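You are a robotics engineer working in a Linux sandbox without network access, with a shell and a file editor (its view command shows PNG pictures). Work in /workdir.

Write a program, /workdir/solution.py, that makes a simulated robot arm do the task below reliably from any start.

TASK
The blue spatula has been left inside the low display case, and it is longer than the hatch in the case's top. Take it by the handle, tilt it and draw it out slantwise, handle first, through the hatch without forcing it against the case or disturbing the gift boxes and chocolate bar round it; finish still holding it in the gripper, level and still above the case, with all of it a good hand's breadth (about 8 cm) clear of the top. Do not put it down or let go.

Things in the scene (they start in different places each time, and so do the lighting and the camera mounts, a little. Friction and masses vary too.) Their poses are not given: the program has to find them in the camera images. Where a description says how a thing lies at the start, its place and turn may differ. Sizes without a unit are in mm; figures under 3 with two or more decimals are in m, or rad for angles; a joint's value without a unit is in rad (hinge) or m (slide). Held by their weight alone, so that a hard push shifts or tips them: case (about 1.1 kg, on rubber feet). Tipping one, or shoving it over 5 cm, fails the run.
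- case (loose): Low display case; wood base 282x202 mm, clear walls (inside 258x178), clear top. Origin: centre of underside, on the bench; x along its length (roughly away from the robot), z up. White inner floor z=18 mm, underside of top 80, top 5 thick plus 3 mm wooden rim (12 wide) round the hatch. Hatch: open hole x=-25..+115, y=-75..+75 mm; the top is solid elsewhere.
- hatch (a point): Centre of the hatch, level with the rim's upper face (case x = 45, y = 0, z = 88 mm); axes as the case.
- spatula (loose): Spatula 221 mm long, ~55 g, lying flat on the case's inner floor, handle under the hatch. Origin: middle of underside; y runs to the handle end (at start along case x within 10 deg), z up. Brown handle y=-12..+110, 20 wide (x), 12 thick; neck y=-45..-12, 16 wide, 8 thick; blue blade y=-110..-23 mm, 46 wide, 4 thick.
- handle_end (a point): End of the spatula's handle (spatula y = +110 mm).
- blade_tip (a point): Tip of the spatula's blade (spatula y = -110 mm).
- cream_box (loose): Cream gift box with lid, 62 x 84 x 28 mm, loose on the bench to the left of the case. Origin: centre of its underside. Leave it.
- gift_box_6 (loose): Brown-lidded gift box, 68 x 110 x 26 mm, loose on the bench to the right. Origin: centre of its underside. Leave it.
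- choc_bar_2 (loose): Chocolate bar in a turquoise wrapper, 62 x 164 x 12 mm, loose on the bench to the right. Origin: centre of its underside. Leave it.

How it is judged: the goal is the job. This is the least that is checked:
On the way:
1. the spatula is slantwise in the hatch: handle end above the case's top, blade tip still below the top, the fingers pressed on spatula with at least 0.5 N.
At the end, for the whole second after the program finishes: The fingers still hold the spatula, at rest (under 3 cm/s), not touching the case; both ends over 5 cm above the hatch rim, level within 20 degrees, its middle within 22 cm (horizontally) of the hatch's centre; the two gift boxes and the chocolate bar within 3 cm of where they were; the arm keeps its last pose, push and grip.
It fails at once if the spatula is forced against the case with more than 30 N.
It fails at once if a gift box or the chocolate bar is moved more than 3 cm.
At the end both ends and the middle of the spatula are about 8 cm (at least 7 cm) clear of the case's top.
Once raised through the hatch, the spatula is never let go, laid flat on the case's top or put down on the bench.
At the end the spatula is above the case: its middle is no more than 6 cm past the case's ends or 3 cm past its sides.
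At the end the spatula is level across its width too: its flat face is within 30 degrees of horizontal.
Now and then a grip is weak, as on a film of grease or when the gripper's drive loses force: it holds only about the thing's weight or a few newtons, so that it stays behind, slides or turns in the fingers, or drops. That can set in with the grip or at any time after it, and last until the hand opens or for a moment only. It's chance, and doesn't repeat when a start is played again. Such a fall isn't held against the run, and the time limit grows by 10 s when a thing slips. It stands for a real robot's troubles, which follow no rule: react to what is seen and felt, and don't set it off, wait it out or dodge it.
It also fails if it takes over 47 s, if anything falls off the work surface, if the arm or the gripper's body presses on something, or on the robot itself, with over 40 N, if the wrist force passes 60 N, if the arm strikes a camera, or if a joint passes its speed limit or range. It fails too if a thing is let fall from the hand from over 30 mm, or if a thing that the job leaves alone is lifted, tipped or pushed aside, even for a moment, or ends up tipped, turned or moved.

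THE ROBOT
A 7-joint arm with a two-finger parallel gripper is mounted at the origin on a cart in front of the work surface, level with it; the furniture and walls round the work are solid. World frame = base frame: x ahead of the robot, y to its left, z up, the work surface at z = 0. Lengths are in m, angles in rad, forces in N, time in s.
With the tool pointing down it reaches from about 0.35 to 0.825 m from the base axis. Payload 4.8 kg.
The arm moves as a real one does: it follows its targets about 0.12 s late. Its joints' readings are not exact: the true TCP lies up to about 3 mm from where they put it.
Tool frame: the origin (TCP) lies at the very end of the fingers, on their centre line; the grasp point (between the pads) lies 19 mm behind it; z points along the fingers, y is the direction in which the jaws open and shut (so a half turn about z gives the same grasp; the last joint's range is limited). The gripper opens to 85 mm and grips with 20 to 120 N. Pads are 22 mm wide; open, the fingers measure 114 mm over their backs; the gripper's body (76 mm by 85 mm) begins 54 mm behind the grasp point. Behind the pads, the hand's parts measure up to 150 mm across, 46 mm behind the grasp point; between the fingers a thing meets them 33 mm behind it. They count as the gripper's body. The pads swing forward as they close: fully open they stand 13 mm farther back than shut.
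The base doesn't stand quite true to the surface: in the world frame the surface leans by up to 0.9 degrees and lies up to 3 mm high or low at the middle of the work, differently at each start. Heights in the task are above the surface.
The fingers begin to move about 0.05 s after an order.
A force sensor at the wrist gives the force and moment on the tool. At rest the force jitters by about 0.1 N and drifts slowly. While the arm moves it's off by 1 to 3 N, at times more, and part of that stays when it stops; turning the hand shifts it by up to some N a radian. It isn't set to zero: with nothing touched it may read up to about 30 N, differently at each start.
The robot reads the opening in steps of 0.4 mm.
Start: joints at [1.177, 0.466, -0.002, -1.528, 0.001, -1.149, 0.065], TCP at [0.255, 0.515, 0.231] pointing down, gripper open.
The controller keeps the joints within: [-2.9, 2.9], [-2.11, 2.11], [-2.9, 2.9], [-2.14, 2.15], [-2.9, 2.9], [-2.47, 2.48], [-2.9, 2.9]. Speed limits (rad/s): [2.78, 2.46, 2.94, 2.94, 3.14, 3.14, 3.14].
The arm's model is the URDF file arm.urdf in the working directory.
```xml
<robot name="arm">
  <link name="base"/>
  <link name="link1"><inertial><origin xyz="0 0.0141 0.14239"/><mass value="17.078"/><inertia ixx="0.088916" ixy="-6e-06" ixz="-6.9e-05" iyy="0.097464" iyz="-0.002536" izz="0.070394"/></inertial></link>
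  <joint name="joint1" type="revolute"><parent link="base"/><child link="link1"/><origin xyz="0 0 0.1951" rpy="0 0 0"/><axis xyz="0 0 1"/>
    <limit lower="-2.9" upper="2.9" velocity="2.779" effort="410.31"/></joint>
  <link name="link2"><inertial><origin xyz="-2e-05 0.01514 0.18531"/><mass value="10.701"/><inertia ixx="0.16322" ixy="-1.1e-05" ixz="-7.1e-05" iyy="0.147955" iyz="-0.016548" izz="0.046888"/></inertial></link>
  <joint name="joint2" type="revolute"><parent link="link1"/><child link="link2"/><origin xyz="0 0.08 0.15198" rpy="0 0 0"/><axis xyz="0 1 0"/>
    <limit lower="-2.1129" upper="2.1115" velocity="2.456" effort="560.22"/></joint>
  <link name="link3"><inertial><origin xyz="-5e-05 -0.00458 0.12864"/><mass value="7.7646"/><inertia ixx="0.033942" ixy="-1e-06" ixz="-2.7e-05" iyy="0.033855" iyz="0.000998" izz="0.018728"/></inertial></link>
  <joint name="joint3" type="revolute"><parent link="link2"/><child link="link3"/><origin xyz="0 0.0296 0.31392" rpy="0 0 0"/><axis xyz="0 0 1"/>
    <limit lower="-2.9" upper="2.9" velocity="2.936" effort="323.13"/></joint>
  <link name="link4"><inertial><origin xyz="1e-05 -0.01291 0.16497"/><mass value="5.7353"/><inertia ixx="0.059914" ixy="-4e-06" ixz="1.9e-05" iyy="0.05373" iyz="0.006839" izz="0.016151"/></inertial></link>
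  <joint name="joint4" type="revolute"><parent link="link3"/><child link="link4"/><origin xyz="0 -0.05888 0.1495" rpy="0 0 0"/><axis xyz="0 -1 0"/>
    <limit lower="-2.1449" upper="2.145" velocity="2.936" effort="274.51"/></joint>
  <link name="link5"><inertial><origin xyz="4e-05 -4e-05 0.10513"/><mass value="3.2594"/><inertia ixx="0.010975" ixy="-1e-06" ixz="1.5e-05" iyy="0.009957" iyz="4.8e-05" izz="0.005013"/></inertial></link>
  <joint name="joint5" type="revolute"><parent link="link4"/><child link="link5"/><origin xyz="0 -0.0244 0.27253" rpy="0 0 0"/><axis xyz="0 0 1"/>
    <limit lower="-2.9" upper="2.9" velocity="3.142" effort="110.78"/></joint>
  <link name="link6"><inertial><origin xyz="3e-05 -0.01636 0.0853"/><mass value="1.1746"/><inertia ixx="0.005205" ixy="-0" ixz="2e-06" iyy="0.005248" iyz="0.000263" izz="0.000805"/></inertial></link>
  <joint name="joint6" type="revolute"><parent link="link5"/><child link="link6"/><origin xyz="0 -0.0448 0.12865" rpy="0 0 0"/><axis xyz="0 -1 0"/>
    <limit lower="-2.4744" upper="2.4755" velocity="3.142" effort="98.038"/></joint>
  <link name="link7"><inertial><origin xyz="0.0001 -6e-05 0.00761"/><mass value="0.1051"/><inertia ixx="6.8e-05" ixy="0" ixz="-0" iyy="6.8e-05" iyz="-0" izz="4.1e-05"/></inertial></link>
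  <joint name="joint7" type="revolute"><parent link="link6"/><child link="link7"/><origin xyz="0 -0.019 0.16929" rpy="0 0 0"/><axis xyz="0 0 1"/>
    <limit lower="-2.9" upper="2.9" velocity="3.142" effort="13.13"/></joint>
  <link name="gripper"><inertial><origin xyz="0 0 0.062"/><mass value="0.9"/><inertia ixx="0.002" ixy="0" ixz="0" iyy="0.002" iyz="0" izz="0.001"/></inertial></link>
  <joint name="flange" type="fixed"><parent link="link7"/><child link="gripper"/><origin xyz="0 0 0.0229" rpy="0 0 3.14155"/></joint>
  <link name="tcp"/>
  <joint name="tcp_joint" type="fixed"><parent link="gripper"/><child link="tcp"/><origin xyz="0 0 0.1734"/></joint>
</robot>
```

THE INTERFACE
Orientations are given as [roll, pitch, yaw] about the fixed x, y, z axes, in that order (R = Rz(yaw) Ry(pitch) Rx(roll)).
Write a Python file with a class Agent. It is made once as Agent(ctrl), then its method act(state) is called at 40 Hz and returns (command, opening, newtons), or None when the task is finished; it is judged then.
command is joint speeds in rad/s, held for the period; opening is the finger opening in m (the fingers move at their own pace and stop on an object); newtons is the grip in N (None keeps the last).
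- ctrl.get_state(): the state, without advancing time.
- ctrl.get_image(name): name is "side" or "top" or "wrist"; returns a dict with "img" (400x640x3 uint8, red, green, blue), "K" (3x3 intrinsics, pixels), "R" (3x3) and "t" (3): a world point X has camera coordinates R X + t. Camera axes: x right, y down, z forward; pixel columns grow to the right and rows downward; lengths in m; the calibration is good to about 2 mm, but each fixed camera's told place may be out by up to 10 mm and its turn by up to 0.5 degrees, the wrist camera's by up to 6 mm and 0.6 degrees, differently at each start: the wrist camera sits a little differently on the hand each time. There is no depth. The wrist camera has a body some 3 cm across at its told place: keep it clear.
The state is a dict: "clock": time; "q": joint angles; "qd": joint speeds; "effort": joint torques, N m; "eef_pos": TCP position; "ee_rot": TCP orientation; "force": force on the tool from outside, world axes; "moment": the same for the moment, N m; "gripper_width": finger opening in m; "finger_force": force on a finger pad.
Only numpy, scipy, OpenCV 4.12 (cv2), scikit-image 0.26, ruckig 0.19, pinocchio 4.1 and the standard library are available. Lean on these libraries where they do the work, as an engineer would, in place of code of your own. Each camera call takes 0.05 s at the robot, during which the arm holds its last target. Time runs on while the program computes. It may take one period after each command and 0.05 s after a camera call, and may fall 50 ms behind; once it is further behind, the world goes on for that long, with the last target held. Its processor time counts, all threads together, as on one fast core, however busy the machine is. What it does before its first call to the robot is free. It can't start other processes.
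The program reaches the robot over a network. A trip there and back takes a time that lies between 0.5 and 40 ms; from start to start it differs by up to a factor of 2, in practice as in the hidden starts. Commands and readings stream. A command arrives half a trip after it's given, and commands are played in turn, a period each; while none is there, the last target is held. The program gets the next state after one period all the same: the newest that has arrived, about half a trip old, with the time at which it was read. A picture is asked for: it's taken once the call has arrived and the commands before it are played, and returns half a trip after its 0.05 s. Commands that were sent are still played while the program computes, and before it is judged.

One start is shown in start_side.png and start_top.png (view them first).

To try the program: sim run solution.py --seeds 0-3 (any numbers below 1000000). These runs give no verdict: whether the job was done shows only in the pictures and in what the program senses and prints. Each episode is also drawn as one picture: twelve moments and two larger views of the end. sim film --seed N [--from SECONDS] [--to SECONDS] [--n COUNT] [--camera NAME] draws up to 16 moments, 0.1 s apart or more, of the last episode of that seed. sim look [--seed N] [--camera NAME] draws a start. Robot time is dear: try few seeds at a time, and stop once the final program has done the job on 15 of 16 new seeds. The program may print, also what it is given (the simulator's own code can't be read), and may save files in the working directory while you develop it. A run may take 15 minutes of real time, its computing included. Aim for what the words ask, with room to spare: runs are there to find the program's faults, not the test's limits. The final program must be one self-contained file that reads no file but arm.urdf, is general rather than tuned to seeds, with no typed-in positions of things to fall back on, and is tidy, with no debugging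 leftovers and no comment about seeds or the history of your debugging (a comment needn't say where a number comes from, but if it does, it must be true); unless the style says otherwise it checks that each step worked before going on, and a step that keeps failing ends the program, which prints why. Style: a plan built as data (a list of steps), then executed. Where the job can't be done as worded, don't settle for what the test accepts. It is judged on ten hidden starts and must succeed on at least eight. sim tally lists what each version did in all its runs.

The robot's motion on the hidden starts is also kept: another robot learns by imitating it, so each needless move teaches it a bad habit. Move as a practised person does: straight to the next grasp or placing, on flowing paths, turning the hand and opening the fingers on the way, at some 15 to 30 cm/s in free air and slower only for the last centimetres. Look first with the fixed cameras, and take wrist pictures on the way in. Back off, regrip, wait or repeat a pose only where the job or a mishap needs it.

View /workdir/start_side.png

View /workdir/start_top.png

```bash
cd /workdir; ls -la; sim --help; sim run --help; sim look --help; sim film --help; nproc; python3 -V
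```

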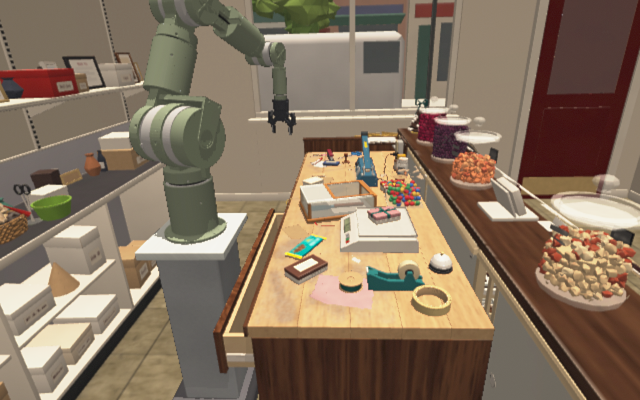

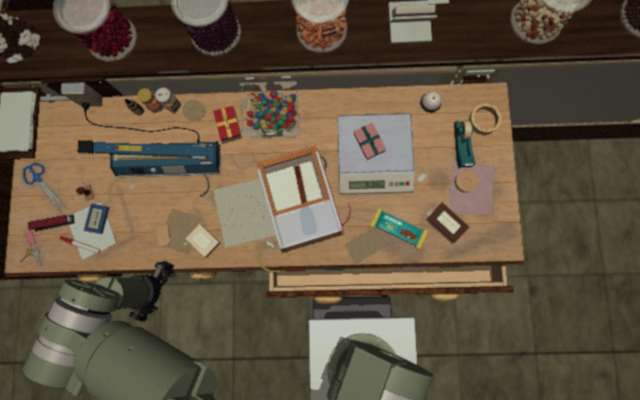

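```text
total 728
drwxr-xr-x  3 agent agent   4096 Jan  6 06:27 .
drwxr-xr-x 23 root  root    4096 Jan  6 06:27 ..
-rw-r--r--  1 agent agent   3493 Jan  1  1970 arm.urdf
drwxr-xr-x  2 agent agent   4096 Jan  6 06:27 pics
-rw-r--r--  1 agent agent 356401 Jan  1  1970 start_side.png
-rw-r--r--  1 agent agent 365967 Jan  1  1970 start_top.png
usage: sim [-h] {run,look,film,tally} ...

positional arguments:
  {run,look,film,tally}

options:
  -h, --help            show this help message and exit
usage: sim run [-h] [--seeds SEEDS] [--film] program

positional arguments:
  program

options:
  -h, --help     show this help message and exit
  --seeds SEEDS
  --film
usage: sim look [-h] [--seed SEED] [--camera CAMERA]

options:
  -h, --help       show this help message and exit
  --seed SEED
  --camera CAMERA
usage: sim film [-h] [--seed SEED] [--from START] [--to STOP] [--n N]
                [--camera CAMERA]

options:
  -h, --help       show this help message and exit
  --seed SEED
  --from START
  --to STOP
  --n N
  --camera CAMERA
4
Python 3.13.15
```

```bash
cd /workdir; cat arm.urdf | head -5; for s in 1 2 3; do sim look --seed $s; done; sim look --seed 1 --camera wrist; ls pics; sim tally
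```

```text
<robot name="arm">
  <link name="base"/>
  <link name="link1"><inertial><origin xyz="0 0.0141 0.14239"/><mass value="17.078"/><inertia ixx="0.088916" ixy="-6e-06" ixz="-6.9e-05" iyy="0.097464" iyz="-0.002536" izz="0.070394"/></inertial></link>
  <joint name="joint1" type="revolute"><parent link="base"/><child link="link1"/><origin xyz="0 0 0.1951" rpy="0 0 0"/><axis xyz="0 0 1"/>
    <limit lower="-2.9" upper="2.9" velocity="2.779" effort="410.31"/></joint>
picture: /workdir/pics/look_1.png
picture: /workdir/pics/look_2.png
picture: /workdir/pics/look_3.png
picture: /workdir/pics/look_4.png
look_1.png
look_2.png
look_3.png
look_4.png
no runs yet
```

View /workdir/pics/look_1.png

View /workdir/pics/look_2.png

View /workdir/pics/look_3.png

View /workdir/pics/look_4.png

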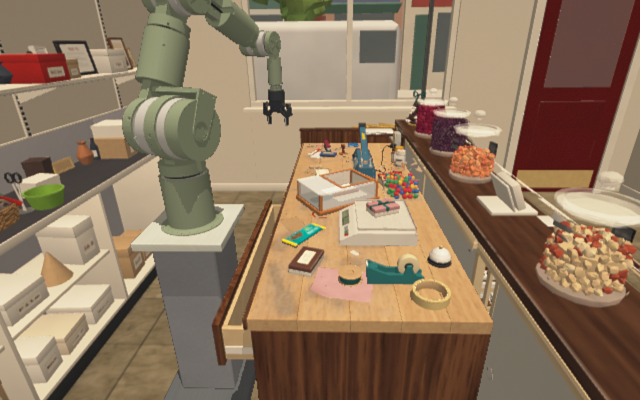

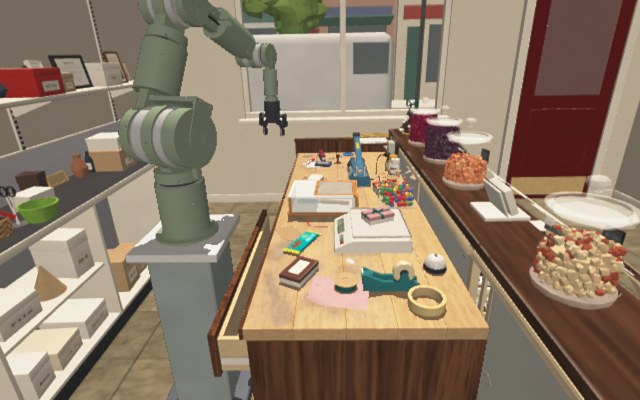

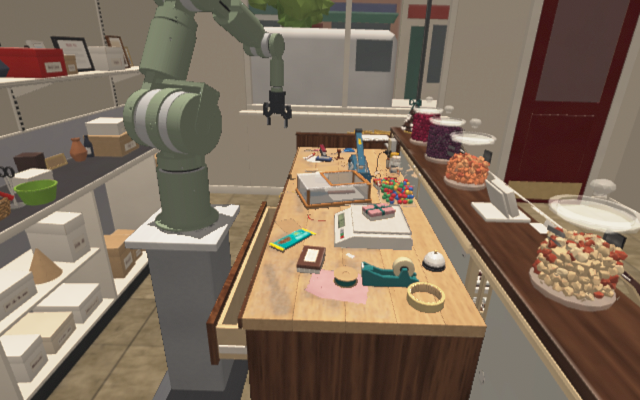

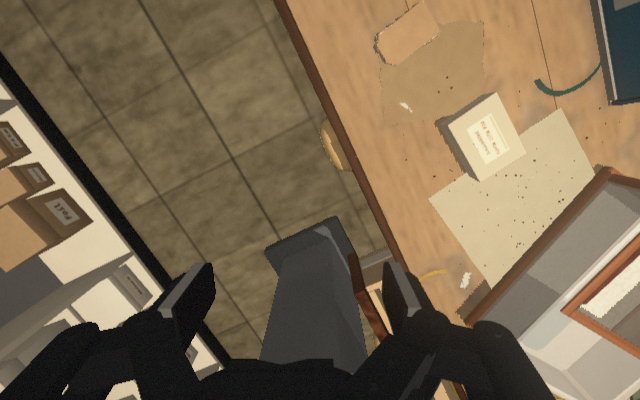

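```bash
cd /workdir; mkdir -p dev data; cat > dev/cap.py <<'E'
import numpy as np, pickle, os, time
class Agent:
    def __init__(s, ctrl):
        s.c=ctrl
    def act(s, st):
        d={n:s.c.get_image(n) for n in ('top','side','wrist')}
        d['st']=st
        k=len([f for f in os.listdir('data') if f.startswith('cap')])
        pickle.dump(d,open(f'data/cap{k}.pkl','wb'))
        print(k, st)
        return None
E
sim run dev/cap.py --seeds 0-7; ls data
```

```text
seed 0: ran (1.57 s)
  peaks (forces smoothed over 0.04 s; joint_speed as a share of its limit): {'wrist_N': 0.03, 'joint_speed': 0.0}
  printed:
    3 {'clock': 0.0, 'q': array([ 1.17739610e+00,  4.66224167e-01, -1.51515276e-03, -1.52818504e+00,
            8.61048854e-04, -1.14871274e+00,  6.46101584e-02]), 'qd': array([-2.00965456e-03, -9.20890569e-04, -1.63092541e-03, -8.79746051e-05,
            1.15789312e-03,  2.93415811e-03,  2.87435557e-04]), 'effort': array([-1.11742735e-01, -9.75487010e+01, -4.69535353e+00,  2.71667794e+01,
           -1.21085985e+00, -2.91328765e-02,  4.99025762e-03]), 'eef_pos': array([0.25488772, 0.5148784 , 0.2305931 ]), 'ee_rot': array([-3.14158766e+00,  1.53225125e-03,  1.11111666e+00]), 'force': array([  8.31849346,  16.19119288, -27.13319978]), 'moment': array([ 0.3711012 , -0.48457833, -0.17845372]), 'finger_force': 0.0, 'gripper_width': 0.085409}
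seed 1: ran (1.57 s)
  peaks (forces smoothed over 0.04 s; joint_speed as a share of its limit): {'wrist_N': 0.03, 'joint_speed': 0.0}
  printed:
    2 {'clock': 0.0, 'q': array([ 1.17741516e+00,  4.66220089e-01, -1.52271667e-03, -1.52819652e+00,
            8.64686313e-04, -1.14869771e+00,  6.45970642e-02]), 'qd': array([-1.78071024e-03, -8.86191244e-05,  2.42957877e-03,  1.52132258e-03,
            3.31757465e-04,  1.61323743e-03,  1.14355947e-03]), 'effort': array([-9.75578961e-01, -9.62015198e+01, -4.81707383e+00,  2.73761311e+01,
           -1.23624506e+00,  1.67982608e-02,  4.91518159e-03]), 'eef_pos': array([0.25488027, 0.51488097, 0.23059154]), 'ee_rot': array([-3.14158723e+00,  1.52461835e-03,  1.11114054e+00]), 'force': array([  2.46723392, -15.29076588,  -6.99275644]), 'moment': array([-0.1588949 ,  0.05346189, -0.19918018]), 'finger_force': 0.0, 'gripper_width': 0.085409}
seed 2: ran (1.57 s)
  peaks (forces smoothed over 0.04 s; joint_speed as a share of its limit): {'wrist_N': 0.03, 'joint_speed': 0.0}
  printed:
    0 {'clock': 0.0, 'q': array([ 1.17740862e+00,  4.66232639e-01, -1.52085728e-03, -1.52818457e+00,
            8.55375256e-04, -1.14868912e+00,  6.46015547e-02]), 'qd': array([ 0.00121832,  0.00083628,  0.00096971, -0.00150327,  0.00087337,
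            0.00085226,  0.00038075]), 'effort': array([ 9.58681515e-02, -9.78512139e+01, -4.66849816e+00,  2.71191760e+01,
           -1.20195913e+00, -3.55246260e-02, -8.31685688e-04]), 'eef_pos': array([0.2548888 , 0.51488636, 0.23058911]), 'ee_rot': array([3.14159093e+00, 1.51616273e-03, 1.11113500e+00]), 'force': array([ -0.62013693,  -5.9457608 , -23.24645131]), 'moment': array([ 0.23707229,  0.30590071, -0.08665358]), 'finger_force': 0.0, 'gripper_width': 0.085409}
seed 3: ran (1.57 s)
  peaks (forces smoothed over 0.04 s; joint_speed as a share of its limit): {'wrist_N': 0.03, 'joint_speed': 0.0}
  printed:
    1 {'clock': 0.0, 'q': array([ 1.17738735e+00,  4.66230798e-01, -1.53424630e-03, -1.52818551e+00,
            8.69589524e-04, -1.14869815e+00,  6.46035769e-02]), 'qd': array([ 1.61838082e-04,  1.33278328e-03, -5.52990232e-04, -9.01390314e-04,
           -6.32963714e-05, -1.06329441e-03, -1.79241344e-04]), 'effort': array([ 1.09271029e+00, -9.77543359e+01, -4.22865794e+00,  3.78504495e+01,
           -1.16102860e+00, -2.95804647e-02,  6.01093354e-03]), 'eef_pos': array([0.25490016, 0.51487458, 0.23058989]), 'ee_rot': array([-3.14158797e+00,  1.52471301e-03,  1.11109391e+00]), 'force': array([ 7.59831842, -0.1111776 ,  0.55210743]), 'moment': array([-0.00155705, -0.10518797, -0.05795479]), 'finger_force': 0.0, 'gripper_width': 0.085409}
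seed 4: ran (1.57 s)
  peaks (forces smoothed over 0.04 s; joint_speed as a share of its limit): {'wrist_N': 0.03, 'joint_speed': 0.0}
  printed:
    4 {'clock': 0.0, 'q': array([ 1.17741246e+00,  4.66220235e-01, -1.52229394e-03, -1.52818640e+00,
            8.65301002e-04, -1.14870161e+00,  6.45892477e-02]), 'qd': array([-5.64894485e-04, -9.49448306e-04, -9.83239934e-04,  6.05769667e-04,
            8.32029368e-04, -8.65848341e-04, -1.54939266e-05]), 'effort': array([-6.82489389e-01, -9.61864380e+01, -4.69317210e+00,  3.81938590e+01,
           -1.23041006e+00,  2.62101877e-02, -2.12046996e-03]), 'eef_pos': array([0.25488277, 0.51488412, 0.23059508]), 'ee_rot': array([-3.14158607e+00,  1.51861222e-03,  1.11114580e+00]), 'force': array([-18.81906767,  -1.50064506,  -5.73464401]), 'moment': array([ 0.0340284 ,  0.57284047, -0.20020777]), 'finger_force': 0.0, 'gripper_width': 0.085409}
seed 5: ran (1.56 s)
  peaks (forces smoothed over 0.04 s; joint_speed as a share of its limit): {'wrist_N': 0.03, 'joint_speed': 0.0}
  printed:
    5 {'clock': 0.0, 'q': array([ 1.17740599e+00,  4.66226662e-01, -1.52240745e-03, -1.52819491e+00,
            8.65826194e-04, -1.14870671e+00,  6.45873616e-02]), 'qd': array([-1.00351053e-03, -1.83504901e-03,  6.02860722e-04,  7.70188477e-05,
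            9.50445916e-04, -2.94837554e-03, -1.01508258e-03]), 'effort': array([-1.42061060e-01, -9.79788710e+01, -4.78983054e+00,  2.70929175e+01,
           -1.21543868e+00, -4.08237316e-02,  7.13673210e-03]), 'eef_pos': array([0.25488325, 0.5148759 , 0.23058827]), 'ee_rot': array([-3.14158695e+00,  1.53862410e-03,  1.11114089e+00]), 'force': array([  3.78953925, -19.07481282,  -3.69916872]), 'moment': array([-1.14628279, -0.37835737,  0.8005069 ]), 'finger_force': 0.0, 'gripper_width': 0.085409}
seed 6: ran (1.57 s)
  peaks (forces smoothed over 0.04 s; joint_speed as a share of its limit): {'wrist_N': 0.05, 'joint_speed': 0.0}
  printed:
    6 {'clock': 0.0, 'q': array([ 1.17740642e+00,  4.66214995e-01, -1.52170345e-03, -1.52819283e+00,
            8.55053772e-04, -1.14869297e+00,  6.45988665e-02]), 'qd': array([ 9.13919046e-05, -9.46422506e-04, -6.02113734e-04,  4.05978018e-04,
            5.32906958e-04, -3.29082864e-04,  4.70953626e-05]), 'effort': array([-8.61719188e-01, -9.65917841e+01, -4.84398925e+00,  3.81036129e+01,
           -1.24298312e+00,  8.22520881e-03,  1.12190280e-03]), 'eef_pos': array([0.254889  , 0.51488204, 0.23059629]), 'ee_rot': array([3.14159065e+00, 1.51058955e-03, 1.11113486e+00]), 'force': array([-8.53561868, 21.48198994,  2.40812292]), 'moment': array([0.56521727, 0.21814709, 0.05848075]), 'finger_force': 0.0, 'gripper_width': 0.085409}
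seed 7: ran (1.57 s)
  peaks (forces smoothed over 0.04 s; joint_speed as a share of its limit): {'wrist_N': 0.03, 'joint_speed': 0.0}
  printed:
    7 {'clock': 0.0, 'q': array([ 1.17739005e+00,  4.66237099e-01, -1.52709114e-03, -1.52819655e+00,
            8.63230100e-04, -1.14870402e+00,  6.45982549e-02]), 'qd': array([ 0.00011802,  0.00012427,  0.00158968, -0.00103279,  0.00045948,
            0.00012705, -0.00063961]), 'effort': array([ 4.31062178e-01, -7.48957280e+01, -4.59663475e+00,  2.70725461e+01,
           -1.19279062e+00, -5.28182091e-02,  5.41604644e-03]), 'eef_pos': array([0.25489406, 0.51486897, 0.23058215]), 'ee_rot': array([-3.14159205e+00,  1.54770588e-03,  1.11111093e+00]), 'force': array([  4.50204494, -15.09920035,   1.69610775]), 'moment': array([-0.33211352, -0.09206615,  0.00816193]), 'finger_force': 0.0, 'gripper_width': 0.085409}
8 run
cap0.pkl
cap1.pkl
cap2.pkl
cap3.pkl
cap4.pkl
cap5.pkl
cap6.pkl
cap7.pkl
```

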